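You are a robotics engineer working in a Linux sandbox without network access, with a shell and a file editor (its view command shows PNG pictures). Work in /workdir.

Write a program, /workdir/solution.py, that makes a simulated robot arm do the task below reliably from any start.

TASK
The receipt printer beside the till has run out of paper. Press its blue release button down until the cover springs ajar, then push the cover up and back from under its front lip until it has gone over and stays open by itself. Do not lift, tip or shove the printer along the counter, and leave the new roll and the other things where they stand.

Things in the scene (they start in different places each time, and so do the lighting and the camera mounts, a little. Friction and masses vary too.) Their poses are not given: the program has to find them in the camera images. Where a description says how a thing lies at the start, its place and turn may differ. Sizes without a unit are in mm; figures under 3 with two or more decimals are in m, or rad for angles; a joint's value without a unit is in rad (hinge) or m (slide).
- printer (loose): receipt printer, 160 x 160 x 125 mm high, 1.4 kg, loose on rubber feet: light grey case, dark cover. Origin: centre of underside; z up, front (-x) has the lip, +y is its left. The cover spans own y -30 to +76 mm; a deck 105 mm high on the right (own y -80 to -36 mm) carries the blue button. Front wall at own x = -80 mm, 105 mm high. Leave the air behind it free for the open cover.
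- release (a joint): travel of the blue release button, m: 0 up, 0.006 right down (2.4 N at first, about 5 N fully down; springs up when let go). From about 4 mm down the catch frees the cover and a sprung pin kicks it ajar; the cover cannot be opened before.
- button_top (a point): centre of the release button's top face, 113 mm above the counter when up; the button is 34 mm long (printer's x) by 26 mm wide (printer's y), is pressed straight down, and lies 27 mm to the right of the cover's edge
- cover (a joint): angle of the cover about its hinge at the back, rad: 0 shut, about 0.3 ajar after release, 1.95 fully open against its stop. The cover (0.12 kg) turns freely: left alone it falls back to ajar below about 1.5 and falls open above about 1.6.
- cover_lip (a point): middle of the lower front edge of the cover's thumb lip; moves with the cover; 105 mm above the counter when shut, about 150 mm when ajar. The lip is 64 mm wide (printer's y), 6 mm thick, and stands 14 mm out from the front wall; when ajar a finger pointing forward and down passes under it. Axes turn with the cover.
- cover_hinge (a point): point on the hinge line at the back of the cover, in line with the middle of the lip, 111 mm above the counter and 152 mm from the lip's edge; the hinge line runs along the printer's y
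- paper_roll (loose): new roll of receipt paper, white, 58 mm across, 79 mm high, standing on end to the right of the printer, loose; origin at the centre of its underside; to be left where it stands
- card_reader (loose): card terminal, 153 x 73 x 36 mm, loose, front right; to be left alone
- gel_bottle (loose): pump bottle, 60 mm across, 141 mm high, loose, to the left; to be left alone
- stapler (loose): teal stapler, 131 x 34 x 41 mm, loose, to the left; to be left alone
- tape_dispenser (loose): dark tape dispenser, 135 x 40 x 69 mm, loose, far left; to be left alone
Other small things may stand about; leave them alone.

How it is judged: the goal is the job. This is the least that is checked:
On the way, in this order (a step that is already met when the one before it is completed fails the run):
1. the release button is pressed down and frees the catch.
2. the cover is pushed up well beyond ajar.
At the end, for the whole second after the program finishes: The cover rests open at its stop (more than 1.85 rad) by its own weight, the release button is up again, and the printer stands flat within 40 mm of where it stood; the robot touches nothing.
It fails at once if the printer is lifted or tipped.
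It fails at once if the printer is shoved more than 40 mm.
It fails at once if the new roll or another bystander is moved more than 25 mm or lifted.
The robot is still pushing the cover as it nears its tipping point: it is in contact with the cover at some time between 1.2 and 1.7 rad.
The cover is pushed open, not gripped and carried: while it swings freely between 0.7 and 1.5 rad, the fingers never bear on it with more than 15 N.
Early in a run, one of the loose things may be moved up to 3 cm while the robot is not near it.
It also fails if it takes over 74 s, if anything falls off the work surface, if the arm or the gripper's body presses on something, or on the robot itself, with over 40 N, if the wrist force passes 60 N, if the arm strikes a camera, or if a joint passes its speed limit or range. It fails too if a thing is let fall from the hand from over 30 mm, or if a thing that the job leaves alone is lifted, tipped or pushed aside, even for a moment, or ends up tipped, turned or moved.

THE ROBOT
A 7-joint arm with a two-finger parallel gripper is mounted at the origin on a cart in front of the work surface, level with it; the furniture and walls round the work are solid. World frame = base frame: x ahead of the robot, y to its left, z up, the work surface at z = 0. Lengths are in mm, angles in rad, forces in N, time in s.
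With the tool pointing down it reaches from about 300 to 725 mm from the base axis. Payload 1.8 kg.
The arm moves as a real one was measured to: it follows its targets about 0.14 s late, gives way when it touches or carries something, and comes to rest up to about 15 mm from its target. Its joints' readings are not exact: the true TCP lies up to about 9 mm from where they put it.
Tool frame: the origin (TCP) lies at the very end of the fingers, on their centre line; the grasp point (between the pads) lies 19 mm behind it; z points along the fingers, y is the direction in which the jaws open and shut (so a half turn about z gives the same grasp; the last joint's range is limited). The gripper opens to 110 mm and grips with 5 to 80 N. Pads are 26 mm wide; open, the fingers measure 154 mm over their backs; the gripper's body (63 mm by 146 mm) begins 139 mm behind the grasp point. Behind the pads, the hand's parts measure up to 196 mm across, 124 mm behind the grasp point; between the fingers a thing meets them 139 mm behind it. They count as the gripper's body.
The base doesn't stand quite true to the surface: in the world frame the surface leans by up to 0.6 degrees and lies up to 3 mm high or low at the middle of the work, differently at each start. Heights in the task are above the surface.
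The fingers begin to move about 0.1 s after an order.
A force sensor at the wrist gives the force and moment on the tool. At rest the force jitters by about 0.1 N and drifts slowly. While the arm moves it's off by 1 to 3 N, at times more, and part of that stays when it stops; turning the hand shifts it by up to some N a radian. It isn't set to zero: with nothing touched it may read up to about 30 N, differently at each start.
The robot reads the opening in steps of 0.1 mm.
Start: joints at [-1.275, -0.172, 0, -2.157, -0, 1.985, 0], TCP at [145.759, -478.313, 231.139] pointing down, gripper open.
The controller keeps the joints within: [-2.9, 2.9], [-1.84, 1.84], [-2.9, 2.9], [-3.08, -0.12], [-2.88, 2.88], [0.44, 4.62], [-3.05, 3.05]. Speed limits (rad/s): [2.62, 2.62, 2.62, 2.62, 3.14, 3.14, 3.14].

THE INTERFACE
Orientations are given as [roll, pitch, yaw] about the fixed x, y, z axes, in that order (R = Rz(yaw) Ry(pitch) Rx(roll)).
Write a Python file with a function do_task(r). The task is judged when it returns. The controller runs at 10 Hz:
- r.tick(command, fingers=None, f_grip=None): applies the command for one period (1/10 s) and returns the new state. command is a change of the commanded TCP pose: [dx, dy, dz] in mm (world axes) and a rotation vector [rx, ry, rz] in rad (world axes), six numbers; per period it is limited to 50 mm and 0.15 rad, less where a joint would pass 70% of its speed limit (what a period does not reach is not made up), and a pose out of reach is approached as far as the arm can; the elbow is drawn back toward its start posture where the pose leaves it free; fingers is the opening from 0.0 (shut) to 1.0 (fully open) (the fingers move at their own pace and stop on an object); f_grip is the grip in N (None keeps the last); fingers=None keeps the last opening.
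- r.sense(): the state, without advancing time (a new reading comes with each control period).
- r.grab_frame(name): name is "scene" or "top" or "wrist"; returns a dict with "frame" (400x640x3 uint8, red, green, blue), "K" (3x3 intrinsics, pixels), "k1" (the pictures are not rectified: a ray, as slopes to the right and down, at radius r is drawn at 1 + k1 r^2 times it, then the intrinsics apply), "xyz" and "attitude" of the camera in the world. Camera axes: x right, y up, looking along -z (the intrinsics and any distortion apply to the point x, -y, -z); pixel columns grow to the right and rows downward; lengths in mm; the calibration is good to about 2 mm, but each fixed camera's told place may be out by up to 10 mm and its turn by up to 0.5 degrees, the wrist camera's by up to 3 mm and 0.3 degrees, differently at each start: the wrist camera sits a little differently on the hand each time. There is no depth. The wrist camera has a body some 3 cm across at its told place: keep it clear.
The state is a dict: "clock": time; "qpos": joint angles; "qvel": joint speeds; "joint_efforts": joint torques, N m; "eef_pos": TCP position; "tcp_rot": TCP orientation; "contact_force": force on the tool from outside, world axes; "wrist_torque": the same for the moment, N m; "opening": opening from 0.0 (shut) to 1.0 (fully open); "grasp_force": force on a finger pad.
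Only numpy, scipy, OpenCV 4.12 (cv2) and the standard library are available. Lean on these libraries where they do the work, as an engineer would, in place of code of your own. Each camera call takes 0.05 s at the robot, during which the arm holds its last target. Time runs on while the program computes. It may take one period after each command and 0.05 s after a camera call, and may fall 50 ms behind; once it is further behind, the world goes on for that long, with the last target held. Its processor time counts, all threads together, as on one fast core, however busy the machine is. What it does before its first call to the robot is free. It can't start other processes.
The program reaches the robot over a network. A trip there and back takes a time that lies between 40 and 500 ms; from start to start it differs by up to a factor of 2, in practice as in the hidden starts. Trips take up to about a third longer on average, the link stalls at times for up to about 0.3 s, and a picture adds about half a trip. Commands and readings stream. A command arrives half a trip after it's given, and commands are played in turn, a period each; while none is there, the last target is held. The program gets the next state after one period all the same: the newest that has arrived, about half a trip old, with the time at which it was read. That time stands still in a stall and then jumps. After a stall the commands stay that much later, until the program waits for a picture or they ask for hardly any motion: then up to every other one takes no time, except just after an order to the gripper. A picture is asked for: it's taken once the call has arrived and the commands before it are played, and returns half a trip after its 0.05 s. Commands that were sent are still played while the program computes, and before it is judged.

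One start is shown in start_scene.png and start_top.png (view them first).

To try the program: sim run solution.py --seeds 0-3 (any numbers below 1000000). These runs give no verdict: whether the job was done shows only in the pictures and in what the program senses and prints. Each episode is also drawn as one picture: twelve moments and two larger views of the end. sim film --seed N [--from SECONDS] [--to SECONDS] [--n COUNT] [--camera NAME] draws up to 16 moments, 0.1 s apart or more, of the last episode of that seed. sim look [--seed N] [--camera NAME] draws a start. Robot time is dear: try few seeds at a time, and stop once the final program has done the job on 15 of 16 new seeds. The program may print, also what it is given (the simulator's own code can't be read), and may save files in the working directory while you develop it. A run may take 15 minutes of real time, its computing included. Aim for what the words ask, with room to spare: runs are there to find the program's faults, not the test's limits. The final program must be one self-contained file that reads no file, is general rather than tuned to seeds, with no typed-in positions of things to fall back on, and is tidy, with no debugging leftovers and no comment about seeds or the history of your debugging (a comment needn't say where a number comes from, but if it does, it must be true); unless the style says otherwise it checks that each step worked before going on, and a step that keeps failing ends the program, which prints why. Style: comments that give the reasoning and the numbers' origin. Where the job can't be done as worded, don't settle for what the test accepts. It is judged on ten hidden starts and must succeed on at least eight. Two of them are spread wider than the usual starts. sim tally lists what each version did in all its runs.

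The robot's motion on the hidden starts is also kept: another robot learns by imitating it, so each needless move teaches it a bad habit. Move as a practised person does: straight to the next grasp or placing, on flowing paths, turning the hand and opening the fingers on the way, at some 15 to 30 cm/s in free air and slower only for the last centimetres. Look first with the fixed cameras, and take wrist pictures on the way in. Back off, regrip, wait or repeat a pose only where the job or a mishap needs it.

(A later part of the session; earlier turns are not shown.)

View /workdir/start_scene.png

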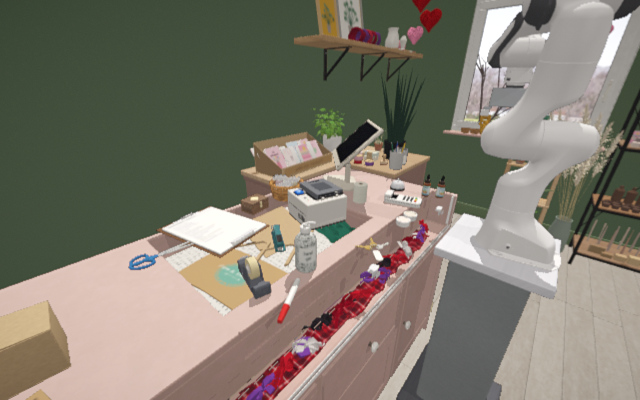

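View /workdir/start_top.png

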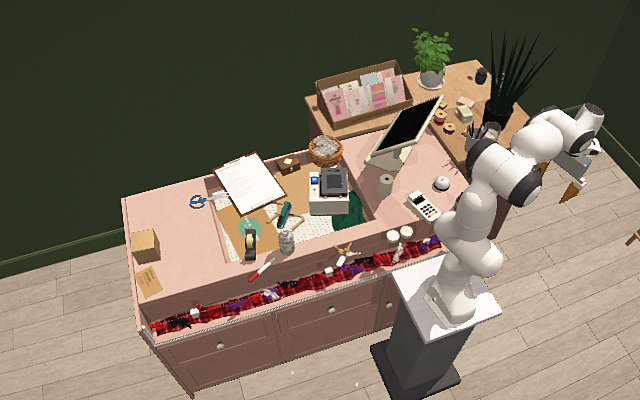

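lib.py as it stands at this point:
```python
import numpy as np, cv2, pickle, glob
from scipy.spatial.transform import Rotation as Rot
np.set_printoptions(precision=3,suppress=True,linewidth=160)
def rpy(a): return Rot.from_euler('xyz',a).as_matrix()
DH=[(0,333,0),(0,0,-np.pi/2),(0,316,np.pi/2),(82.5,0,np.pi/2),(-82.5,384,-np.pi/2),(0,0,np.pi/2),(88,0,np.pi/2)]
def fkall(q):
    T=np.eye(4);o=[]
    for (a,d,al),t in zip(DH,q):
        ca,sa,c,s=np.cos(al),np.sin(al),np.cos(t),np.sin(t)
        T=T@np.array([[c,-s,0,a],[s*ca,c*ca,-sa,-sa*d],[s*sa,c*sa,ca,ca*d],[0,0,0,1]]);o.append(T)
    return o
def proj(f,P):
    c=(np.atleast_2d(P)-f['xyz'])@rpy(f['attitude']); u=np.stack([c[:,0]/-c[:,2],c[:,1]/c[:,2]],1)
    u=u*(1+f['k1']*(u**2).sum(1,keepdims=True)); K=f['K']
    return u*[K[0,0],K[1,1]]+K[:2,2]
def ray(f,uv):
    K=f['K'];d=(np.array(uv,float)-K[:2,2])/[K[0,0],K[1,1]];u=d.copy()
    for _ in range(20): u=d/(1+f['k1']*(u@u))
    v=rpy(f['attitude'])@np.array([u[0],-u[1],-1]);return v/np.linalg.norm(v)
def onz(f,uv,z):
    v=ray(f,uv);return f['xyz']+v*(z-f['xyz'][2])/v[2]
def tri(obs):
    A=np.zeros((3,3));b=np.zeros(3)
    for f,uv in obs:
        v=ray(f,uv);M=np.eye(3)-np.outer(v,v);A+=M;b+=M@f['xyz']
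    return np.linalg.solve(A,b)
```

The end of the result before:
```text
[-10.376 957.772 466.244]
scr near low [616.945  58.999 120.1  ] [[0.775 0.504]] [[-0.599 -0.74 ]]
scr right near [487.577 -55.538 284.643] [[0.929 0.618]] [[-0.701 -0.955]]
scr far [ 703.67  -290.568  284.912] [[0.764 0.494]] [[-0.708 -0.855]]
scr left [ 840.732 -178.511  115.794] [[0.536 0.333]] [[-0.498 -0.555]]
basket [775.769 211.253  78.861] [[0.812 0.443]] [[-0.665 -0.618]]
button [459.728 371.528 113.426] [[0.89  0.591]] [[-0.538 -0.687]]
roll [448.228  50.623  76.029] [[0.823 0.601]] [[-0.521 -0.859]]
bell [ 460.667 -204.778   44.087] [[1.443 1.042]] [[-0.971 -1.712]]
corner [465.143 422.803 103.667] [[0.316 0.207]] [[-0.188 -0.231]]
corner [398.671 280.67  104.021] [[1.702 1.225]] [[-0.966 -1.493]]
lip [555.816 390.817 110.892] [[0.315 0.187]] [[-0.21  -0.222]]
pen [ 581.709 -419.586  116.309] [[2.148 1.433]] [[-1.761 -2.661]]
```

```bash
cd /workdir; cat > ex1.py <<'E'
import pickle,time,numpy as np,cv2
from scipy.spatial.transform import Rotation as Rot
def rpy(a): return Rot.from_euler('xyz',a).as_matrix()
def ray(f,uv):
    K=f['K'];u=(np.array(uv,float)-K[:2,2])/[K[0,0],K[1,1]]
    return rpy(f['attitude'])@np.array([u[0],-u[1],-1])
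def do_task(r):
    log=[];pics=[]
    s=r.sense();P=s['eef_pos'].copy();R=Rot.from_euler('xyz',s['tcp_rot'])
    def step(p,Rn,**k):
        nonlocal P,R,s
        s=r.tick(np.r_[p-P,(Rn*R.inv()).as_rotvec()],**k);P=p.copy();R=Rn
        log.append((P.copy(),R.as_rotvec(),s))
    def move(p,Rn,T,**k):
        p0,R0=P.copy(),R;p=np.array(p,float);rv=(Rn*R0.inv()).as_rotvec();n=int(T*10)
        for i in range(1,n+1):
            t=i/n;u=t*t*(3-2*t);step(p0+(p-p0)*u,Rot.from_rotvec(rv*u)*R0,**k)
    def pic(n='wrist'):
        f=r.grab_frame(n);f['n']=n;f['i']=len(log);f['s']=r.sense();pics.append(f);return f
    def down(y,t=0): return Rot.from_euler('xyz',[np.pi,t,y])
    pic('top');pic('scene');pic()
    move([420,260,350],down(0.3),4,fingers=0.0);pic();move(P,R,.6);pic()
    move([440,330,230],down(-0.3),1.5);pic();move(P,R,.5);pic()
    move([500,400,230],down(-2.0),2.2);move(P,R,.5);f=pic()
    h=cv2.cvtColor(f['frame'],cv2.COLOR_RGB2HSV);m=((h[...,0]>100)&(h[...,0]<125)&(h[...,1]>130)).astype(np.uint8)
    n,l,st,c=cv2.connectedComponentsWithStats(m);k=1+np.argmax(st[1:,4]);v=ray(f,c[k]);B=f['xyz']+v*(113-f['xyz'][2])/v[2];print(B)
    move(B+[0,0,30],R,1.2);move(P,R,.6)
    move(P+(B+[0,0,25]-s['eef_pos']),R,.5);move(P,R,.5);pic();f0=s['contact_force']
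    for i in range(40):
        step(P-[0,0,1.5],R)
        if s['contact_force'][2]-f0[2]>10:break
    move(P,R,.4);pic()
    move(P+[0,0,110],R,1);move(P,R,.4);pic()
    move(P+[90,70,-20],down(-2.0,-0.6),1.5);move(P,R,.5);pic();pic('top');pic('scene')
    pickle.dump((log,pics),open('/workdir/data/ex1.pkl','wb'))
E
sim run ex1.py --seeds 1
```

```text
seed 1: ran (24.47 s)
  peaks (forces smoothed over 0.04 s; joint_speed as a share of its limit): {'wrist_N': 13.46, 'joint_speed': 0.66}
  printed:
    [478.65912959 361.59463808 113.        ]
seed 1 drawn, picture: /workdir/pics/film_3_1.png
1 run
```

```bash
cd /workdir; python3 -c "
from lib import *
log,pics=pickle.load(open('data/ex1.pkl','rb'))
w=[p for p in pics if p['n']=='wrist'][1:]
print(len(w))
ims=[p['frame'][...,::-1] for p in w]
cv2.imwrite('z.png',np.vstack([np.hstack(ims[i:i+3]) for i in range(0,9,3)]))
for P,rv,s in log: print('%.2f'%s['clock'],P.round(1),(s['eef_pos']-P).round(1),(Rot.from_euler('xyz',s['tcp_rot'])*Rot.from_rotvec(rv).inv()).as_rotvec(),s['contact_force'].round(1),'%.2f'%s['opening'])
"
```

View /workdir/z.png

View /workdir/pics/film_3_1.png

```text
9
0.79 [ 146.2 -476.8  231.5] [-0.5 -1.4 -0.2] [-0.    -0.    -0.003] [ 0.6 -4.2 -2. ] 1.00
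0.89 [ 147.7 -472.8  232.1] [-2.  -5.4 -0.9] [-0.     0.    -0.011] [ 0.8 -4.5 -2.1] 1.00
0.97 [ 150.1 -466.4  233.2] [ -4.4 -11.8  -1.9] [-0.     0.    -0.025] [ 0.6 -4.5 -2.2] 0.90
1.08 [ 153.4 -457.5  234.6] [ -7.1 -20.3  -3.5] [ 0.     0.    -0.043] [ 0.1 -4.5 -1.7] 0.53
1.18 [ 157.5 -446.5  236.4] [ -9.7 -30.1  -6.1] [ 0.002  0.001 -0.063] [-0.4 -4.7 -2.6] 0.18
1.28 [ 162.4 -433.3  238.5] [-11.1 -39.3  -9.3] [ 0.004  0.003 -0.079] [ 0.7 -4.6 -1.9] 0.02
1.39 [ 168.  -418.3  240.9] [-12.2 -46.5 -11.7] [ 0.007  0.006 -0.091] [ 1.4 -4.6 -2.6] 0.00
1.47 [ 174.3 -401.4  243.6] [-14.9 -55.7 -13.3] [ 0.009  0.008 -0.11 ] [ 1.1 -3.9 -3.3] 0.00
1.59 [ 181.1 -382.9  246.6] [-15.5 -58.2 -12.8] [ 0.009  0.012 -0.113] [-0.5 -3.1 -3.1] 0.00
1.69 [ 188.6 -362.9  249.8] [-17.6 -63.1 -12.4] [ 0.008  0.016 -0.123] [ 0.1 -5.  -2.4] 0.00
1.77 [ 196.5 -341.4  253.3] [-21.1 -72.1 -13.1] [ 0.007  0.018 -0.143] [-0.6 -3.9 -1.6] 0.00
1.89 [ 205.  -318.7  256.9] [-20.9 -71.7 -12.2] [ 0.007  0.019 -0.143] [ 0.  -4.7 -0.5] 0.00
1.98 [ 213.8 -295.   260.7] [-22.5 -76.8 -12.8] [ 0.008  0.019 -0.155] [-0.1 -4.5 -1.6] 0.00
2.09 [ 223.  -270.2  264.7] [-22.4 -77.6 -12.6] [ 0.009  0.02  -0.159] [ 1.6 -4.3 -2.6] 0.00
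2.19 [ 232.5 -244.6  268.8] [-22.8 -79.7 -12.7] [ 0.009  0.021 -0.165] [ 2.4 -2.2 -3.1] 0.00
2.28 [ 242.3 -218.3  273.1] [-24.  -83.3 -13. ] [ 0.009  0.022 -0.175] [ 2.6 -3.9 -0.5] 0.00
2.38 [ 252.2 -191.5  277.4] [-25.2 -86.8 -13.3] [ 0.009  0.022 -0.184] [ 1.  -3.7 -0.7] 0.00
2.48 [ 262.4 -164.3  281.8] [-24.8 -85.5 -12.8] [ 0.008  0.022 -0.184] [ 2.2 -3.6 -2.9] 0.00
2.59 [ 272.6 -136.8  286.2] [-24.9 -85.  -12.5] [ 0.005  0.022 -0.184] [ 1.1 -2.7 -1.9] 0.00
2.69 [ 282.9 -109.1  290.6] [-25.5 -86.1 -12.6] [ 0.004  0.02  -0.184] [ 0.8 -5.2 -1. ] 0.00
2.78 [293.1 -81.4 295.1] [-26.7 -88.9 -13.1] [ 0.002  0.019 -0.186] [ 0.9 -3.7  0.7] 0.00
2.88 [303.4 -53.9 299.5] [-26.7 -88.9 -13.4] [ 0.     0.016 -0.177] [ 0.3 -3.  -1.2] 0.00
2.99 [313.5 -26.7 303.9] [-26.3 -86.4 -14.9] [-0.002  0.013 -0.167] [-0.5 -4.2 -2.2] 0.00
3.08 [323.5   0.2 308.2] [-27.9 -88.1 -17.6] [-0.005  0.01  -0.169] [ 0.5 -4.1 -3.8] 0.00
3.17 [333.2  26.4 312.4] [-29.2 -89.4 -19.5] [-0.008  0.007 -0.172] [ 1.9 -4.8 -2.8] 0.00
3.28 [342.7  52.  316.5] [-29.1 -86.  -19. ] [-0.014 -0.002 -0.164] [ 2.  -3.  -3.3] 0.00
3.39 [351.9  76.8 320.5] [-29.6 -82.6 -17. ] [-0.021 -0.013 -0.156] [ 1.4 -4.6 -2.2] 0.00
3.49 [360.8 100.6 324.4] [-30.8 -80.9 -15.2] [-0.025 -0.021 -0.152] [ 0.4 -4.3 -3.2] 0.00
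3.58 [369.2 123.2 328. ] [-32.5 -80.9 -14.3] [-0.027 -0.024 -0.151] [ 0.1 -4.2 -4. ] 0.00
3.69 [377.1 144.7 331.4] [-32.5 -76.1 -13.1] [-0.026 -0.023 -0.14 ] [-0.6 -4.  -3.2] 0.00
3.78 [384.6 164.7 334.7] [-32.3 -73.9 -12.8] [-0.021 -0.022 -0.136] [ 1.9 -2.2 -1.5] 0.00
3.88 [391.5 183.2 337.7] [-30.5 -68.2 -12.5] [-0.013 -0.02  -0.128] [ 0.3 -3.8 -2.7] 0.00
3.99 [397.7 200.1 340.4] [-28.1 -59.4 -12. ] [-0.001 -0.016 -0.115] [-0.8 -2.8 -2.4] 0.00
4.09 [403.3 215.2 342.8] [-26.4 -53.8 -11.5] [ 0.004 -0.013 -0.105] [ 1.2 -3.1 -2.4] 0.00
4.18 [408.2 228.3 344.9] [-25.3 -50.5 -11.2] [ 0.005 -0.01  -0.098] [ 0.4 -3.6 -1.9] 0.00
4.28 [412.3 239.3 346.7] [-23.2 -45.5 -10.4] [ 0.006 -0.007 -0.085] [ 1.4 -3.  -2.5] 0.00
4.38 [415.6 248.2 348.1] [-21.3 -40.9  -9.6] [ 0.006 -0.006 -0.074] [ 1.8 -3.5 -0.3] 0.00
4.49 [418.  254.6 349.1] [-17.5 -31.9  -8.2] [ 0.007 -0.004 -0.054] [ 0.8 -2.1 -1.1] 0.00
4.59 [419.5 258.6 349.8] [-14.2 -24.3  -7.3] [ 0.007 -0.003 -0.038] [ 1.2 -3.9 -1.2] 0.00
4.65 [420. 260. 350.] [-12.2 -19.6  -6.9] [ 0.007 -0.003 -0.029] [ 2.2 -3.9 -1.4] 0.00
5.07 [420. 260. 350.] [-2.7 -0.3 -5.2] [0.012 0.001 0.009] [ 0.7 -3.4 -1.9] 0.00
5.16 [420. 260. 350.] [-2.2 -0.4 -5.1] [0.012 0.001 0.009] [ 1.  -3.5 -1.9] 0.00
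5.27 [420. 260. 350.] [-2.  -0.9 -4.8] [0.012 0.    0.01 ] [ 0.9 -3.  -2.2] 0.00
5.37 [420. 260. 350.] [-2.  -1.1 -4.3] [ 0.012 -0.001  0.01 ] [ 0.8 -3.3 -1.8] 0.00
5.47 [420. 260. 350.] [-2.2 -1.  -3.9] [ 0.012 -0.001  0.01 ] [ 0.6 -3.2 -1.8] 0.00
5.57 [420. 260. 350.] [-2.4 -0.9 -3.7] [ 0.012 -0.001  0.01 ] [ 1.1 -3.  -1.6] 0.00
5.92 [420.3 260.9 348.5] [-3.  -1.6 -2.7] [0.013 0.001 0.018] [ 0.6 -3.2 -2.2] 0.00
6.01 [421.  263.4 344.2] [-3.8 -4.1  1.5] [0.013 0.002 0.04 ] [ 0.7 -3.2 -2. ] 0.00
6.12 [422.1 267.3 337.5] [-5.  -7.9  7.9] [0.013 0.002 0.069] [ 0.9 -3.2 -1.9] 0.00
6.22 [423.5 272.3 329. ] [ -6.8 -12.4  15.5] [0.012 0.004 0.1  ] [ 0.6 -3.  -1. ] 0.00
6.28 [425.2 278.1 318.9] [ -8.6 -17.   24. ] [0.011 0.005 0.135] [ 0.8 -3.8 -1.8] 0.00
6.42 [427.  284.6 307.8] [ -8.5 -17.8  29.7] [0.012 0.006 0.149] [ 0.9 -3.  -0.6] 0.00
6.53 [429.  291.5 296. ] [ -7.7 -18.   33.4] [0.013 0.006 0.161] [ 1.2 -4.  -1.3] 0.00
6.62 [431.  298.5 284. ] [ -7.3 -18.3  34.9] [0.013 0.006 0.171] [ 1.5 -3.4 -2.2] 0.00
6.71 [433.  305.4 272.2] [ -7.4 -19.4  36.7] [0.013 0.008 0.185] [-0.6 -5.8 -0. ] 0.00
6.79 [434.8 311.9 261.1] [ -7.9 -20.4  37.8] [0.013 0.009 0.198] [-0.1 -3.4 -3.3] 0.00
6.91 [436.5 317.7 251. ] [ -7.4 -18.7  34.3] [0.013 0.01  0.183] [-0.2 -3.6 -2.7] 0.00
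6.99 [437.9 322.7 242.5] [ -7.3 -18.2  33.4] [0.012 0.011 0.178] [ 0.8 -3.7 -2.3] 0.00
7.12 [439.  326.6 235.8] [ -6.3 -13.6  25.2] [0.012 0.011 0.139] [ 0.3 -1.8 -0.9] 0.00
7.22 [439.7 329.1 231.5] [ -5.7 -10.8  20.2] [0.012 0.012 0.115] [ 1.1 -3.1 -3.1] 0.00
7.31 [440. 330. 230.] [-4.8 -7.  13.4] [0.011 0.014 0.084] [ 0.3 -4.4 -2. ] 0.00
7.67 [440. 330. 230.] [-2.7  1.  -1.7] [0.01  0.019 0.015] [ 1.2 -3.9 -2.2] 0.00
7.79 [440. 330. 230.] [-2.4  0.8 -1.7] [0.01  0.019 0.012] [ 0.9 -4.  -1.5] 0.00
7.89 [440. 330. 230.] [-2.2  0.6 -1.7] [0.011 0.019 0.011] [ 1.1 -3.8 -2. ] 0.00
7.99 [440. 330. 230.] [-2.1  0.5 -1.6] [0.011 0.019 0.011] [ 1.3 -3.7 -1.6] 0.00
8.09 [440. 330. 230.] [-2.2  0.5 -1.6] [0.011 0.019 0.011] [ 1.1 -3.8 -1.7] 0.00
8.45 [440.4 330.4 230. ] [-2.7  0.3 -1.6] [0.011 0.018 0.021] [ 1.2 -3.6 -2. ] 0.00
8.55 [441.4 331.6 230. ] [-3.7 -0.9 -1.6] [0.011 0.018 0.05 ] [ 1.1 -3.5 -1.7] 0.00
8.66 [443.  333.5 230. ] [-5.3 -2.9 -1.5] [0.011 0.018 0.089] [ 0.7 -3.7 -2.1] 0.00
8.74 [445.2 336.1 230. ] [-7.3 -5.4 -1.5] [0.012 0.017 0.135] [ 1.1 -4.1 -2.3] 0.00
8.83 [447.9 339.2 230. ] [-9.7 -8.2 -1.4] [0.012 0.015 0.18 ] [ 1.2 -4.2 -1.7] 0.00
8.94 [451.  342.8 230. ] [-12.5 -11.   -1.6] [0.011 0.013 0.215] [ 0.1 -3.9 -2.6] 0.00
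9.05 [454.4 346.8 230. ] [-15.  -13.3  -1.9] [0.011 0.012 0.242] [ 1.6 -4.2 -2.6] 0.00
9.15 [458. 351. 230.] [-16.6 -14.8  -1.9] [0.011 0.01  0.268] [ 0.8 -3.9 -1.3] 0.00
9.26 [461.9 355.6 230. ] [-17.  -15.2  -2. ] [0.012 0.008 0.289] [ 1.4 -3.6 -1.5] 0.00
9.34 [465.9 360.2 230. ] [-18.3 -16.6  -2.2] [0.013 0.006 0.337] [ 0.2 -4.8 -2. ] 0.00
9.43 [470. 365. 230.] [-18.8 -17.6  -2.5] [0.015 0.004 0.366] [ 0.6 -3.8 -1.5] 0.00
9.55 [474.1 369.8 230. ] [-17.8 -16.8  -2.7] [0.016 0.002 0.359] [ 1.3 -3.4 -1.4] 0.00
9.65 [478.1 374.4 230. ] [-17.2 -16.3  -2.9] [ 0.018 -0.001  0.361] [ 1.  -5.2 -2.1] 0.00
9.76 [482. 379. 230.] [-16.7 -15.4  -3.1] [ 0.019 -0.001  0.348] [ 1.1 -4.5 -1. ] 0.00
9.82 [485.6 383.2 230. ] [-18.  -16.8  -3.2] [ 0.019 -0.001  0.385] [ 2.1 -4.7 -0.6] 0.00
9.95 [489.  387.2 230. ] [-16.2 -14.4  -3.3] [ 0.019 -0.     0.331] [ 0.5 -4.4 -2.6] 0.00
10.04 [492.1 390.8 230. ] [-15.7 -13.8  -3.3] [0.019 0.    0.318] [ 1.9 -4.7 -1.5] 0.00
10.15 [494.8 393.9 230. ] [-14.3 -12.1  -3.4] [0.02  0.001 0.282] [ 0.6 -4.8 -0.5] 0.00
10.25 [497.  396.5 230. ] [-12.9 -10.7  -3.5] [0.02  0.002 0.248] [ 0.9 -4.5 -0.9] 0.00
10.34 [498.6 398.4 230. ] [-11.6  -9.3  -3.6] [0.019 0.002 0.215] [ 1.4 -5.5 -1.6] 0.00
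10.46 [499.6 399.6 230. ] [-9.1 -6.9 -3.7] [0.018 0.003 0.157] [ 0.6 -4.5 -1.5] 0.00
10.56 [500. 400. 230.] [-6.9 -4.8 -3.9] [0.018 0.003 0.107] [ 0.2 -5.3 -3. ] 0.00
10.65 [500. 400. 230.] [-5. -3. -4.] [0.017 0.003 0.065] [ 0.5 -4.6 -2.3] 0.00
10.74 [500. 400. 230.] [-3.5 -1.8 -4.1] [0.016 0.003 0.038] [ 0.4 -4.3 -2.2] 0.00
10.86 [500. 400. 230.] [-2.4 -1.1 -4.1] [0.015 0.003 0.021] [ 0.1 -4.1 -1.8] 0.00
10.96 [500. 400. 230.] [-1.9 -1.1 -4.1] [0.015 0.003 0.016] [ 0.3 -4.2 -1.6] 0.00
11.06 [500. 400. 230.] [-1.7 -1.3 -3.9] [0.014 0.003 0.014] [-0.1 -4.4 -2. ] 0.00
11.41 [499.6 399.2 228.3] [-0.9 -0.9 -2.1] [0.013 0.002 0.013] [ 0.3 -4.5 -2.3] 0.00
11.53 [498.4 397.2 223.6] [0.2 1.2 2.6] [0.013 0.002 0.013] [ 0.1 -4.5 -2.2] 0.00
11.62 [496.7 394.  216.4] [2.1 4.2 9.6] [0.013 0.002 0.013] [ 0.  -4.6 -2. ] 0.00
11.72 [494.5 390.  207.4] [ 4.5  7.6 17.5] [0.011 0.003 0.012] [ 0.  -4.9 -1.4] 0.00
11.82 [492.  385.6 197.3] [ 6.4 10.3 24.5] [0.008 0.006 0.011] [ 0.5 -4.  -1.3] 0.00
11.93 [489.3 380.8 186.5] [ 8.6 13.  29.6] [0.006 0.008 0.009] [ 0.6 -4.3 -0.5] 0.00
12.02 [486.7 376.  175.7] [11.  15.7 32.2] [0.005 0.009 0.006] [ 2.1 -5.  -1.7] 0.00
12.11 [484.2 371.6 165.6] [12.8 17.5 31.7] [0.003 0.009 0.004] [ 0.8 -3.9 -2.9] 0.00
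12.22 [482.  367.6 156.6] [13.5 17.6 26.7] [0.001 0.01  0.   ] [ 1.1 -4.2 -0.6] 0.00
12.32 [480.2 364.4 149.4] [13.4 16.8 20.9] [-0.001  0.012 -0.003] [ 0.5 -4.9 -2.7] 0.00
12.43 [479.1 362.4 144.7] [12.4 14.6 12.9] [-0.002  0.013 -0.006] [ 0.1 -5.  -1.4] 0.00
12.52 [478.7 361.6 143. ] [10.8 11.8  5.6] [-0.004  0.013 -0.008] [-0.5 -4.1 -0.5] 0.00
12.62 [478.7 361.6 143. ] [ 8.6  8.3 -1.8] [-0.005  0.014 -0.011] [ 0.7 -4.4 -1.8] 0.00
12.70 [478.7 361.6 143. ] [ 7.   6.1 -5.8] [-0.005  0.014 -0.012] [-0.2 -4.7 -1.1] 0.00
12.82 [478.7 361.6 143. ] [ 5.4  4.1 -8.1] [-0.006  0.014 -0.013] [ 0.  -4.4 -2.1] 0.00
12.93 [478.7 361.6 143. ] [ 4.9  3.6 -7.7] [-0.006  0.013 -0.013] [ 0.6 -4.5 -1.7] 0.00
13.02 [478.7 361.6 143. ] [ 5.   3.6 -6.7] [-0.005  0.012 -0.013] [ 0.1 -4.8 -1.8] 0.00
13.12 [478.7 361.6 143. ] [ 5.2  3.6 -6. ] [-0.004  0.011 -0.013] [ 0.4 -4.1 -1.7] 0.00
13.22 [478.1 361.2 143.1] [ 5.8  3.9 -5.8] [-0.004  0.011 -0.013] [ 0.2 -4.5 -2. ] 0.00
13.32 [476.8 360.3 143.3] [ 7.1  4.7 -6.2] [-0.004  0.011 -0.013] [ 0.3 -4.2 -1.9] 0.00
13.41 [475.3 359.2 143.6] [ 8.5  5.6 -6.6] [-0.004  0.011 -0.014] [ 0.2 -4.6 -2.1] 0.00
13.52 [474.  358.3 143.9] [ 9.5  6.1 -7. ] [-0.005  0.012 -0.014] [ 0.3 -4.1 -1.9] 0.00
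13.62 [473.5 358.  144. ] [ 9.1  5.7 -7.2] [-0.005  0.012 -0.014] [ 0.7 -4.4 -1.9] 0.00
13.71 [473.5 358.  144. ] [ 8.2  4.9 -7. ] [-0.005  0.012 -0.014] [ 0.2 -4.4 -2.3] 0.00
13.81 [473.5 358.  144. ] [ 7.   4.  -6.6] [-0.005  0.012 -0.014] [ 0.6 -4.7 -2.3] 0.00
13.92 [473.5 358.  144. ] [ 6.   3.3 -6.1] [-0.006  0.012 -0.014] [ 0.  -4.3 -1.9] 0.00
14.03 [473.5 358.  144. ] [ 5.5  2.9 -5.8] [-0.006  0.011 -0.014] [ 0.4 -4.6 -2.2] 0.00
14.11 [473.5 358.  144. ] [ 5.4  2.8 -5.7] [-0.006  0.011 -0.014] [ 0.2 -4.4 -1.8] 0.00
14.49 [473.5 358.  142.5] [ 5.4  2.6 -4.4] [-0.006  0.011 -0.014] [ 0.3 -4.3 -1.8] 0.00
14.59 [473.5 358.  141. ] [ 5.4  2.6 -3. ] [-0.006  0.011 -0.014] [ 0.3 -4.3 -2. ] 0.00
14.68 [473.5 358.  139.5] [ 5.4  2.7 -1.7] [-0.006  0.011 -0.014] [ 0.3 -4.3 -1.9] 0.00
14.78 [473.5 358.  138. ] [ 5.3  2.6 -0.9] [-0.005  0.01  -0.014] [ 0.6 -4.3 -2.2] 0.00
14.89 [473.5 358.  136.5] [ 5.   2.3 -0.7] [-0.005  0.01  -0.014] [ 0.5 -4.5 -2. ] 0.00
14.99 [473.5 358.  135. ] [ 4.7  2.  -0.3] [-0.005  0.01  -0.014] [ 0.2 -4.3 -1.6] 0.00
15.10 [473.5 358.  133.5] [4.4 1.8 0.1] [-0.005  0.01  -0.014] [ 0.1 -5.  -1.8] 0.00
15.20 [473.5 358.  132. ] [4.2 1.6 0.5] [-0.005  0.009 -0.014] [ 0.2 -4.8 -2.3] 0.00
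15.30 [473.5 358.  130.5] [3.9 1.4 0.9] [-0.005  0.009 -0.014] [-0.1 -4.1 -2.2] 0.00
15.39 [473.5 358.  129. ] [3.7 1.2 1.3] [-0.005  0.009 -0.014] [ 0.4 -4.6 -1.7] 0.00
15.48 [473.5 358.  127.5] [3.5 1.  1.8] [-0.005  0.009 -0.014] [ 0.3 -4.8 -1.7] 0.00
15.53 [473.5 358.  126. ] [3.3 0.9 2.7] [-0.005  0.008 -0.014] [ 0.1 -4.3 -2. ] 0.00
15.68 [473.5 358.  124.5] [2.9 0.5 2.6] [-0.004  0.008 -0.014] [ 0.1 -4.2 -2.3] 0.00
15.78 [473.5 358.  123. ] [2.6 0.3 3. ] [-0.004  0.008 -0.014] [ 0.1 -4.4 -2.4] 0.00
15.90 [473.5 358.  121.5] [2.3 0.1 3.3] [-0.004  0.007 -0.014] [ 0.2 -4.4 -2.2] 0.00
15.97 [473.5 358.  120. ] [ 2.2 -0.1  4. ] [-0.004  0.007 -0.014] [ 0.2 -4.6 -1.7] 0.00
16.10 [473.5 358.  118.5] [ 1.8 -0.4  4.1] [-0.004  0.007 -0.014] [-0.  -4.7 -1.9] 0.00
16.20 [473.5 358.  117. ] [ 1.5 -0.6  4.6] [-0.004  0.006 -0.014] [-0.3 -4.3 -1.8] 0.00
16.30 [473.5 358.  115.5] [ 1.3 -0.8  5. ] [-0.003  0.006 -0.014] [ 0.2 -4.  -1.8] 0.00
16.38 [473.5 358.  114. ] [ 1.1 -1.   5.7] [-0.003  0.006 -0.014] [ 0.2 -4.5 -1.4] 0.00
16.49 [473.5 358.  112.5] [ 0.8 -1.2  5.8] [-0.003  0.006 -0.014] [-0.1 -4.4 -1.7] 0.00
16.59 [473.5 358.  111. ] [ 0.9 -1.1  6.8] [-0.003  0.005 -0.014] [-0.3 -4.7  0.5] 0.00
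16.67 [473.5 358.  109.5] [ 0.9 -1.1  8.3] [-0.003  0.005 -0.014] [-0.4 -4.8  0.6] 0.00
16.76 [473.5 358.  108. ] [ 0.9 -1.1  9.6] [-0.003  0.005 -0.014] [-0.5 -4.8  0.9] 0.00
16.89 [473.5 358.  106.5] [ 0.9 -1.1 10.3] [-0.002  0.004 -0.014] [-0.  -4.7  1.1] 0.00
17.00 [473.5 358.  105. ] [ 0.9 -1.1 10.9] [-0.002  0.004 -0.014] [-0.4 -4.8  1.7] 0.00
17.09 [473.5 358.  103.5] [ 0.9 -1.1 11.6] [-0.001  0.003 -0.014] [-0.5 -5.   1.6] 0.00
17.20 [473.5 358.  102. ] [ 0.9 -1.1 12.1] [-0.001  0.003 -0.014] [-0.5 -4.8  1.8] 0.00
17.30 [473.5 358.  100.5] [ 0.9 -1.1 12.6] [-0.001  0.003 -0.014] [-0.7 -4.9  2.2] 0.00
17.40 [473.5 358.   99. ] [ 0.9 -1.1 13.2] [-0.001  0.002 -0.014] [-0.5 -5.4  2.5] 0.00
17.48 [473.5 358.   97.5] [ 0.9 -1.1 14. ] [-0.001  0.002 -0.014] [-0.9 -5.1  4.7] 0.00
17.60 [473.5 358.   96. ] [ 0.9 -1.1 15.5] [-0.001  0.002 -0.014] [-1.3 -5.6  5.6] 0.00
17.69 [473.5 358.   94.5] [ 0.9 -1.  16.9] [-0.001  0.002 -0.014] [-1.3 -5.3  5.6] 0.00
17.79 [473.5 358.   93. ] [ 0.9 -1.1 18.3] [-0.001  0.002 -0.014] [-1.6 -5.7  6.8] 0.00
17.88 [473.5 358.   91.5] [ 0.9 -1.  19.8] [-0.     0.002 -0.014] [-1.7 -5.9  8. ] 0.00
17.99 [473.5 358.   90. ] [ 1.  -1.  21.2] [-0.     0.002 -0.014] [-2.1 -6.   8.7] 0.00
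18.10 [473.5 358.   90. ] [ 1.  -1.  21.1] [-0.     0.001 -0.014] [-2.2 -6.2  9.9] 0.00
18.18 [473.5 358.   90. ] [ 1. -1. 21.] [-0.     0.001 -0.014] [-2.6 -6.5 10.6] 0.00
18.30 [473.5 358.   90. ] [ 1. -1. 21.] [-0.     0.001 -0.014] [-2.7 -6.5 11.1] 0.00
18.39 [473.5 358.   90. ] [ 1. -1. 21.] [-0.     0.001 -0.014] [-2.6 -6.7 10.9] 0.00
18.77 [473.5 358.   93.1] [ 1.  -1.  17.9] [-0.     0.001 -0.014] [-2.6 -6.3 11.3] 0.00
18.88 [473.5 358.  101.4] [ 1.  -1.   9.6] [-0.     0.001 -0.014] [-2.7 -6.6 11.1] 0.00
18.97 [473.5 358.  113.7] [ 1.  -1.  -2.8] [-0.     0.001 -0.014] [-2.7 -6.6 11.1] 0.00
19.07 [473.5 358.  128.7] [  1.1  -0.9 -17.3] [ 0.     0.001 -0.014] [-2.7 -6.8  6.7] 0.00
19.17 [473.5 358.  145. ] [  1.1  -1.  -33.1] [ 0.     0.001 -0.014] [-1.7 -6.   2.7] 0.00
19.27 [473.5 358.  161.3] [  1.1  -1.  -46.8] [-0.001  0.001 -0.014] [-0.2 -5.4  0.4] 0.00
19.37 [473.5 358.  176.2] [  1.3  -0.8 -54.7] [-0.002  0.003 -0.014] [ 0.2 -5.4 -2.8] 0.00
19.47 [473.5 358.  188.5] [  2.6  -0.1 -55. ] [-0.002  0.002 -0.014] [-0.3 -4.8 -2.7] 0.00
19.56 [473.5 358.  196.9] [  3.5   0.4 -49.4] [-0.002  0.002 -0.014] [ 0.7 -4.7 -3.1] 0.00
19.68 [473.5 358.  200. ] [  4.1   0.7 -31.9] [-0.001 -0.    -0.014] [-1.4 -5.2 -1.4] 0.00
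19.77 [473.5 358.  200. ] [  4.2   0.7 -20.2] [ 0.001 -0.002 -0.014] [ 1.1 -5.4 -1.3] 0.00
19.88 [473.5 358.  200. ] [ 4.2  0.7 -9.6] [ 0.002 -0.005 -0.014] [ 0.6 -4.4 -1.2] 0.00
19.98 [473.5 358.  200. ] [ 4.2  0.7 -5.3] [ 0.003 -0.006 -0.014] [-0.4 -4.4 -1.2] 0.00
20.07 [473.5 358.  200. ] [ 4.   0.6 -5.1] [ 0.002 -0.005 -0.014] [-0.2 -4.6 -2.1] 0.00
20.46 [474.6 358.9 199.7] [ 2.6 -0.5 -4.9] [ 0.009 -0.008 -0.014] [ 0.2 -4.4 -2.1] 0.00
20.56 [477.9 361.4 199. ] [-0.7 -3.1 -4.2] [ 0.028 -0.016 -0.014] [ 0.1 -4.7 -2.2] 0.00
20.65 [482.9 365.3 197.9] [-6.6 -7.4 -3.3] [ 0.056 -0.028 -0.014] [ 0.2 -4.6 -2.5] 0.00
20.74 [489.3 370.2 196.5] [-15.3 -12.9  -1.4] [ 0.09  -0.039 -0.012] [-0.3 -5.2 -2.2] 0.00
20.85 [496.8 376.1 194.8] [-24.5 -18.3   2. ] [ 0.121 -0.046 -0.007] [-0.6 -5.5 -2.2] 0.00
20.94 [505.2 382.6 192.9] [-31.7 -23.4   5.4] [ 0.148 -0.054  0.002] [-0.6 -5.4 -2.2] 0.00
21.03 [514.  389.5 191. ] [-37.1 -27.6   8.2] [ 0.169 -0.06   0.007] [-0.1 -5.1 -1.8] 0.00
21.16 [523.  396.5 189. ] [-38.7 -28.5   9.9] [ 0.169 -0.056  0.01 ] [ 0.2 -4.3 -2.4] 0.00
21.25 [531.8 403.3 187. ] [-40.7 -29.6  10.6] [ 0.179 -0.057  0.011] [-0.5 -5.2 -2.7] 0.00
21.32 [540.2 409.8 185.2] [-42.7 -30.8  10.9] [ 0.196 -0.062  0.011] [ 0.1 -4.3 -2.3] 0.00
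21.46 [547.7 415.7 183.5] [-38.7 -27.8   8.9] [ 0.195 -0.057  0.008] [ 0.5 -3.  -1.1] 0.00
21.53 [554.1 420.7 182.1] [-40.6 -32.    8.1] [ 0.205 -0.062 -0.002] [-0.1 -3.  -0.4] 0.00
21.64 [559.1 424.6 180.9] [-42.1 -41.1   1.9] [ 0.185 -0.066 -0.013] [ 2.4 -4.1 -0.7] 0.00
21.76 [562.3 427.1 180.2] [-49.  -49.3  -9.8] [ 0.155 -0.061 -0.014] [ 1.  -4.3 -1.3] 0.00
21.85 [563.5 428.  180. ] [-54.9 -52.4 -16.6] [ 0.131 -0.054 -0.012] [ 0.9 -4.7 -1.6] 0.00
21.94 [563.5 428.  180. ] [-60.5 -55.2 -19.5] [ 0.103 -0.043 -0.011] [ 0.1 -3.9 -2.4] 0.00
22.02 [563.5 428.  180. ] [-62.9 -56.4 -20. ] [ 0.088 -0.039 -0.009] [-0.2 -3.9 -1.7] 0.00
22.16 [563.5 428.  180. ] [-62.4 -56.2 -20.7] [ 0.081 -0.04  -0.006] [-0.1 -3.8 -1.7] 0.00
22.26 [563.5 428.  180. ] [-62.  -55.6 -21. ] [ 0.083 -0.04  -0.006] [ 0.2 -3.7 -1.5] 0.00
22.36 [563.5 428.  180. ] [-61.5 -55.6 -20.7] [ 0.084 -0.041 -0.006] [-0.5 -4.2 -1.4] 0.00
```

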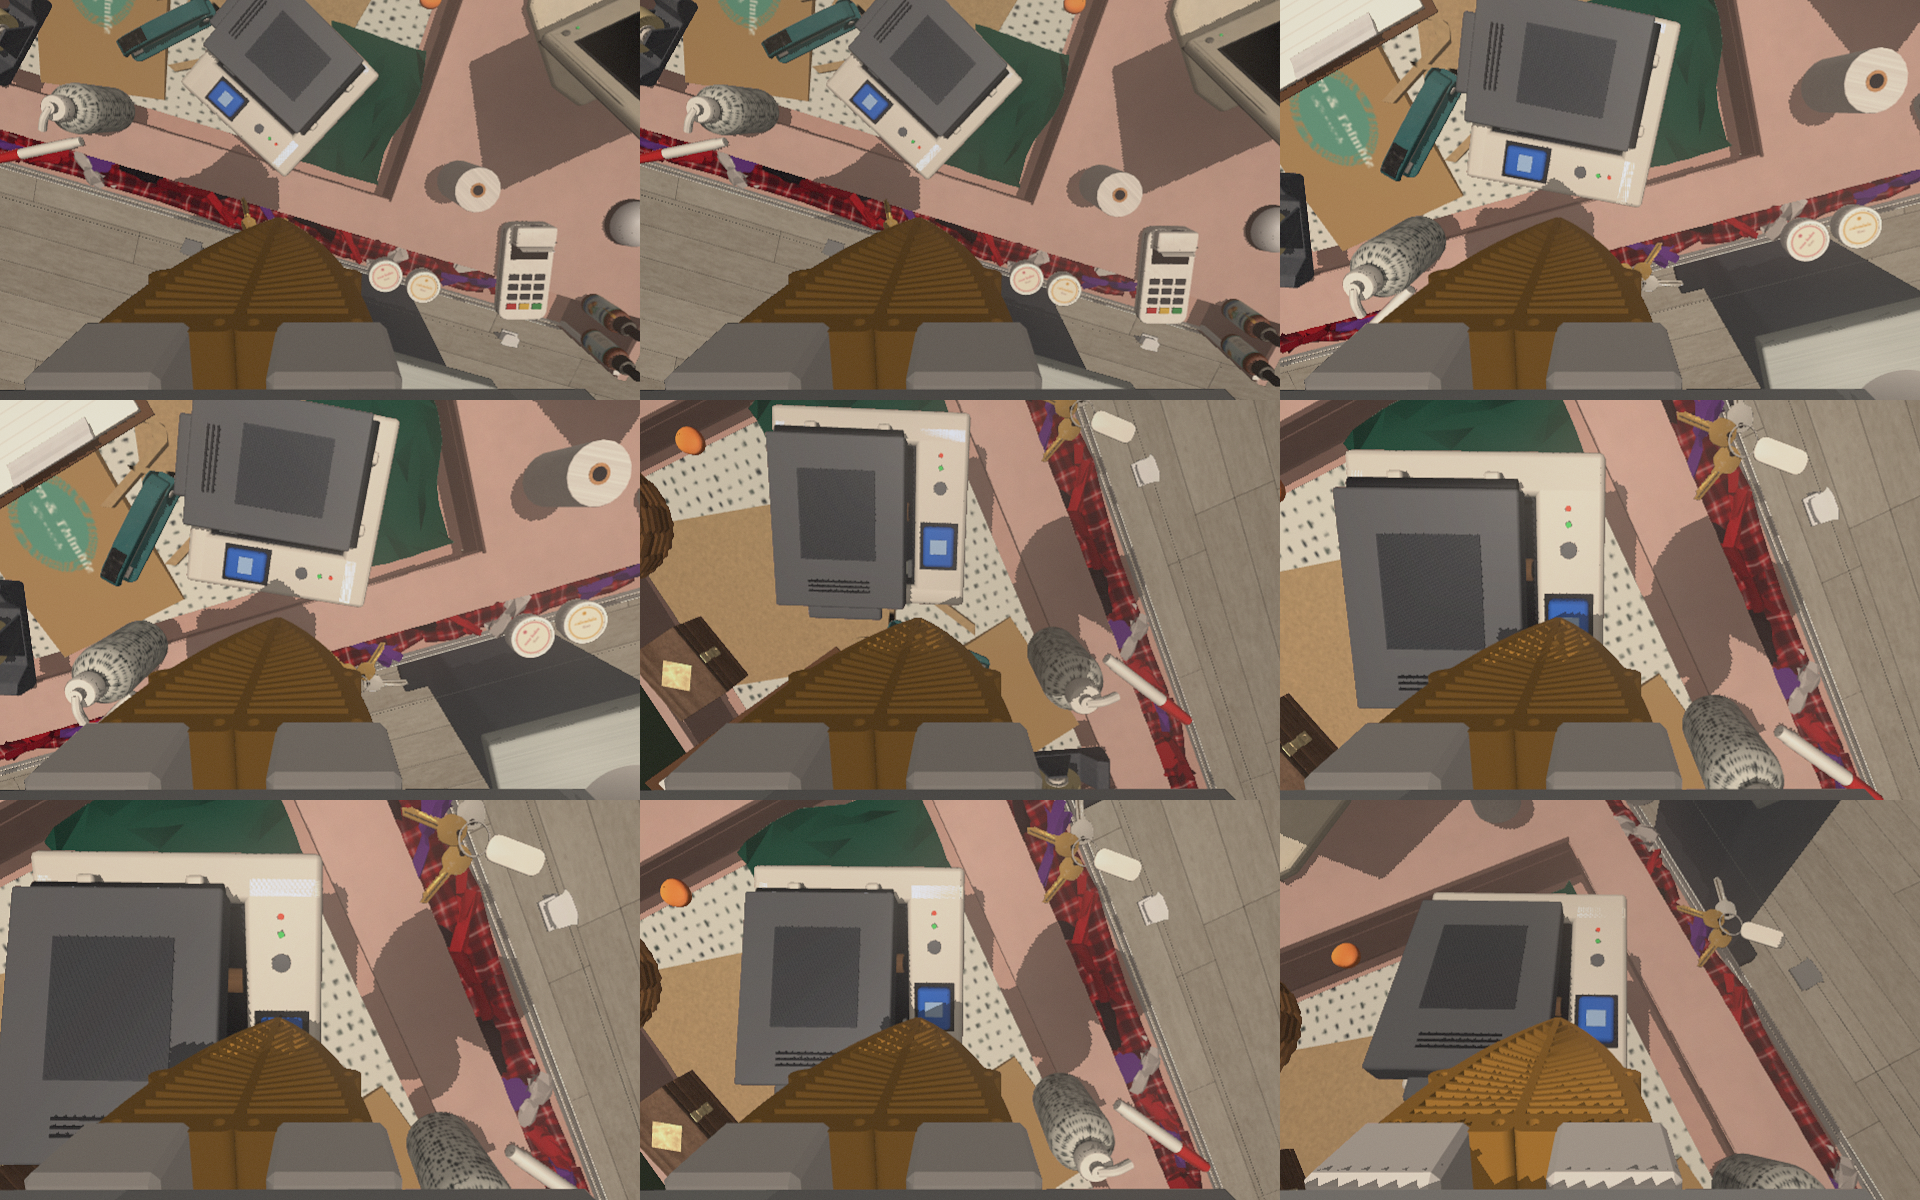

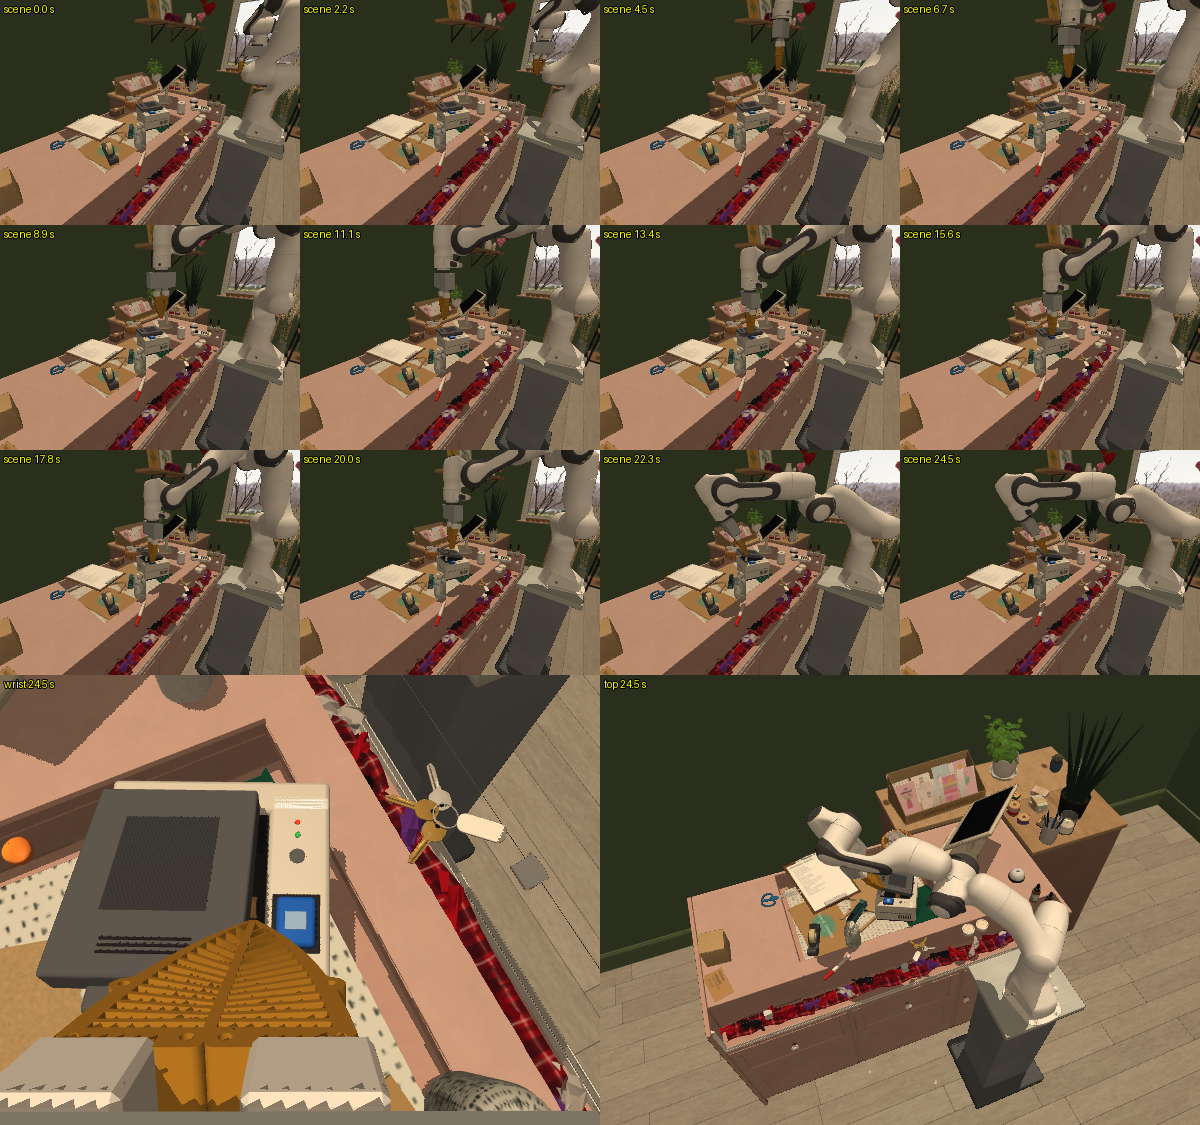

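```bash
cd /workdir; python3 -c "
from lib import *
log,pics=pickle.load(open('data/ex1.pkl','rb'))
w=[p for p in pics if p['n']=='wrist'][1:]
for p in w:
  s=p['s'];R=rpy(s['tcp_rot']);print(R.T@(p['xyz']-s['eef_pos']),s['clock'])
cv2.imwrite('z.png',np.hstack([cv2.resize(w[4]['frame'][0:240,100:360,::-1],None,fx=4,fy=4,interpolation=cv2.INTER_CUBIC),cv2.resize(w[3]['frame'][0:240,160:420,::-1],None,fx=4,fy=4,interpolation=cv2.INTER_CUBIC)]))
"
```

View /workdir/z.png

```text
[  66.11    24.518 -220.066] 4.975
[  69.36    21.917 -220.456] 5.825
[  69.424   22.644 -223.275] 7.575
[  69.488   21.984 -220.196] 8.3167
[  69.437   21.941 -220.206] 11.3167
[  69.403   21.95  -220.258] 14.4
[  69.427   21.942 -220.212] 18.675
[  69.416   21.944 -220.214] 20.3583
[  69.249   21.897 -219.817] 22.625
```

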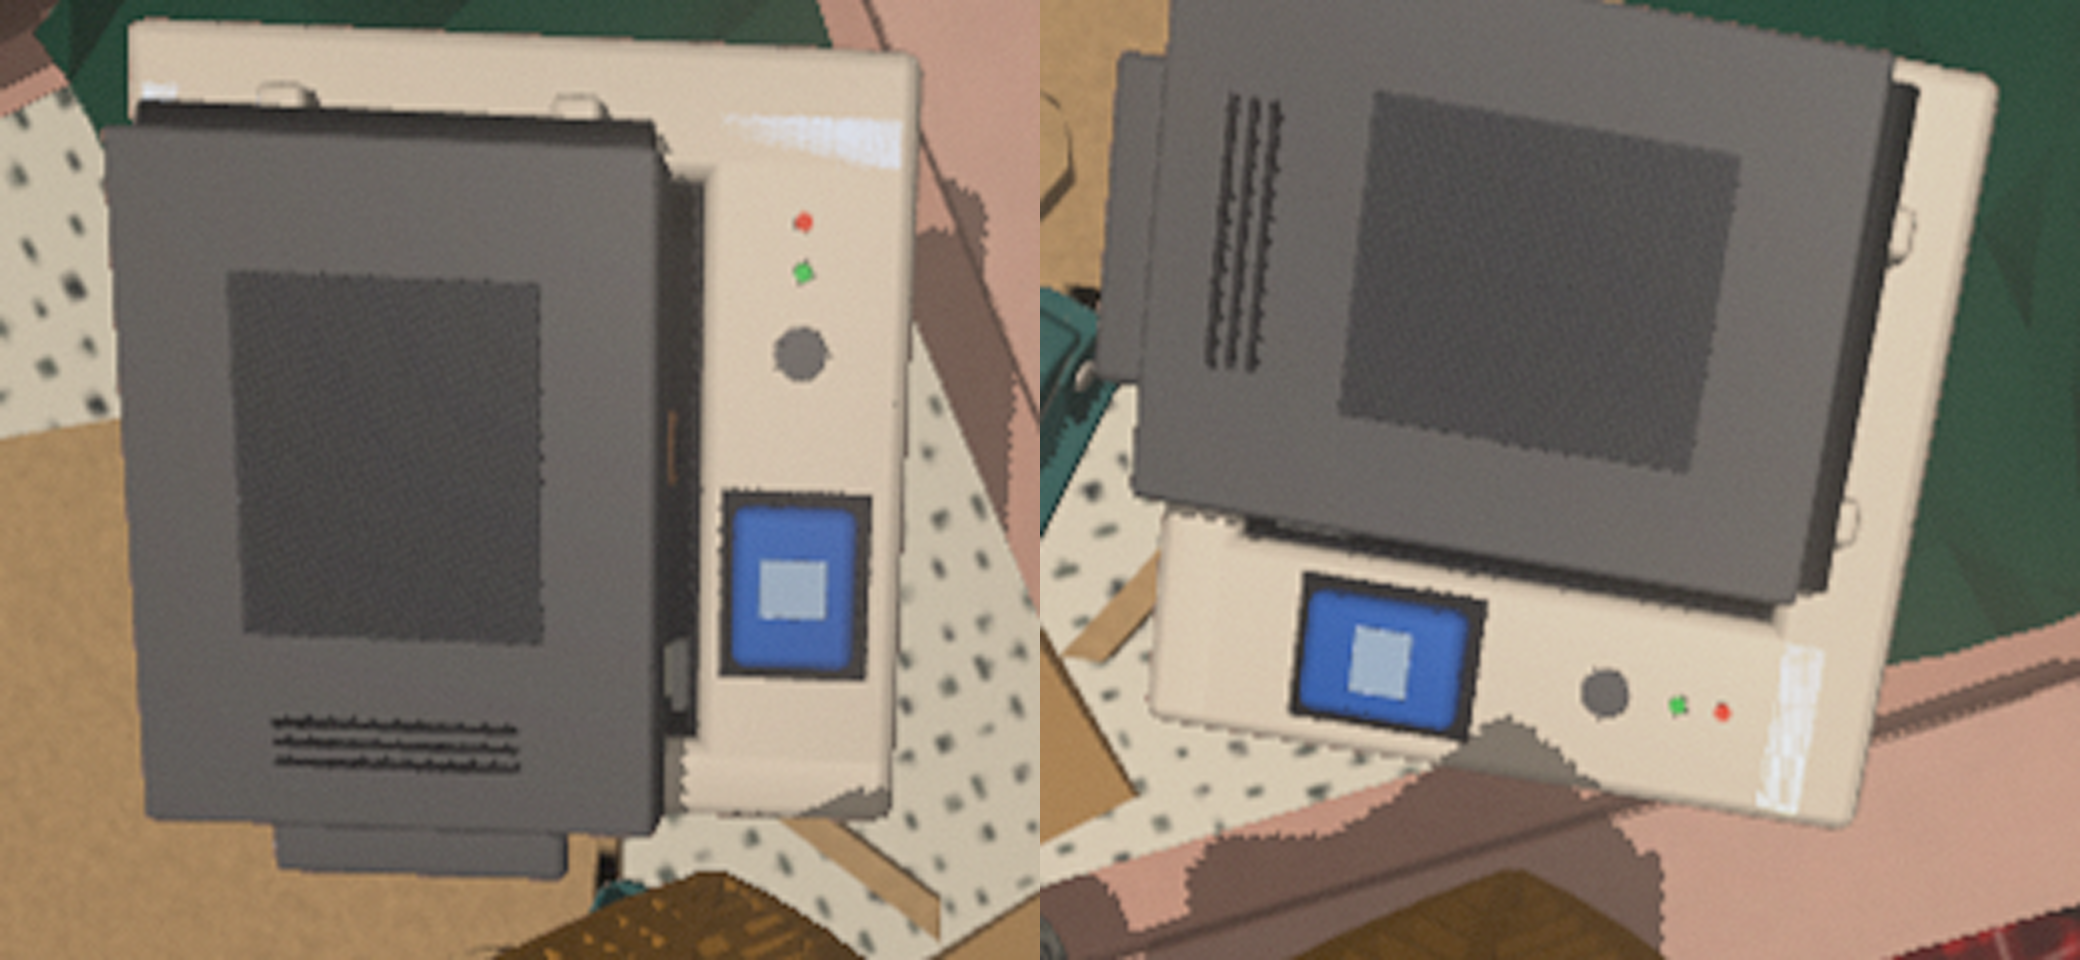

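```bash
cd /workdir; cat > m1.py <<'E'
from lib import *
from scipy.optimize import least_squares
log,pics=pickle.load(open('data/ex1.pkl','rb'))
w=[p for p in pics if p['n']=='wrist'][1:]
A=lambda x,y:(100+x/4-.375,y/4-.375)
B=lambda x,y:(160+(x-1040)/4-.375,y/4-.375)
a=dict(BL=A(128,17),BR=A(921,53),FR=A(889,820),cBL=A(102,127),cBR=A(657,148),cFL=A(146,818),cFR=A(655,835),wBL=A(226,269),wBR=A(540,284),wFL=A(244,633),wFR=A(544,646),lL=A(277,870),lR=A(564,880),
 sBL=A(722,490),sBR=A(873,496),sFL=A(719,676),sFR=A(866,682),btn=A(793,590),bBL=A(733,504),bFR=A(853,672),dot=A(801,353),red=A(803,222),green=A(803,272),kBL=A(138,99),kBR=A(655,121),gap=A(704,181),gapF=A(697,738))
b=dict(BL=B(2000,76),BR=B(1855,828),FR=B(1147,713),cBR=B(1795,602),cFR=B(1132,493),wBL=B(1741,155),wBR=B(1690,473),wFL=B(1375,90),wFR=B(1338,414),lL=B(1118,50),lR=B(1094,377),
 sBL=B(1488,599),sBR=B(1468,742),sFL=B(1303,571),sFR=B(1289,714),btn=B(1380,663),dot=B(1605,693),red=B(1722,712),green=B(1678,705),kBL=B(1919,86),kBR=B(1827,592))
zs=lambda k:{'c':125,'w':125,'l':111,'b':113}.get(k[0],105)
for f,d in((w[4],a),(w[3],b)):
    K=np.array([[80,80,105],[80,-80,105],[-80,-80,105.]]);uv=np.array([d[k] for k in('BL','BR','FR')])
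    W=lambda p,X:X@rpy([0,0,p[3]]).T+p[:3]
    r=least_squares(lambda p:(proj(f,W(p,K))-uv).ravel(),[520,310,0,-2]);p=r.x;print(p,r.fun)
    for k,v in d.items(): print(k,(onz(f,v,zs(k)+p[2])-p[:3])@rpy([0,0,p[3]]))
E
python3 m1.py
for s in $(seq 24 89); do sim look --seed $s --camera top; done >> looks.txt;  for s in $(seq 0 89); do sim look --seed $s --camera scene; done > looks_scene.txt; wc -l looks*
```

```text
[517.1   311.768  -1.815  -2.026] [-0.16   0.03   0.177  0.137 -0.017 -0.185]
BL [ 80.028  79.87  105.   ]
BR [ 80.096 -79.852 105.   ]
FR [-80.171 -80.023 105.   ]
cBL [ 55.797  77.271 125.   ]
cBR [ 56.49  -29.204 125.   ]
cFL [-80.938  77.621 125.   ]
cFR [-80.514 -29.94  125.   ]
wBL [ 30.73   54.921 125.   ]
wBR [ 30.462  -6.443 125.   ]
wFL [-40.788  55.    125.   ]
wFR [-41.042  -6.683 125.   ]
lL [-95.416  55.849 111.   ]
lR [-95.294  -7.903 111.   ]
sBL [ -8.552 -41.08  105.   ]
sBR [ -8.514 -73.59  105.   ]
sFL [-48.91  -41.134 105.   ]
sFR [-48.972 -73.631 105.   ]
btn [-28.599 -57.289 113.   ]
bBL [-11.082 -44.169 113.   ]
bFR [-45.693 -70.711 113.   ]
dot [ 20.515 -57.232 105.   ]
red [ 46.688 -56.888 105.   ]
green [ 36.815 -57.177 105.   ]
kBL [ 64.713  78.875 105.   ]
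kBR [ 64.96  -26.089 105.   ]
gap [ 53.835 -36.266 105.   ]
gapF [-63.029 -36.48  105.   ]
[513.354 313.858  -0.83   -2.023] [ 0.256 -0.212 -0.554 -0.032  0.265  0.264]
BL [ 79.829  79.811 105.   ]
BR [ 80.501 -79.947 105.   ]
FR [-80.254 -79.799 105.   ]
cBR [ 56.211 -29.924 125.   ]
cFR [-80.742 -30.167 125.   ]
wBL [ 30.411  53.296 125.   ]
wBR [ 30.564  -7.744 125.   ]
wFL [-40.894  53.413 125.   ]
wFR [-41.125  -7.815 125.   ]
lL [-95.35   54.705 111.   ]
lR [-95.272  -9.059 111.   ]
sBL [ -8.559 -42.205 105.   ]
sBR [ -8.684 -74.609 105.   ]
sFL [-49.256 -42.758 105.   ]
sFR [-48.939 -74.834 105.   ]
btn [-28.879 -58.684 113.   ]
dot [ 19.904 -58.615 105.   ]
red [ 46.269 -58.585 105.   ]
green [ 36.344 -58.629 105.   ]
kBL [ 63.982  75.307 105.   ]
kBR [ 64.426 -28.579 105.   ]
  90 looks.txt
  90 looks_scene.txt
 180 total
```

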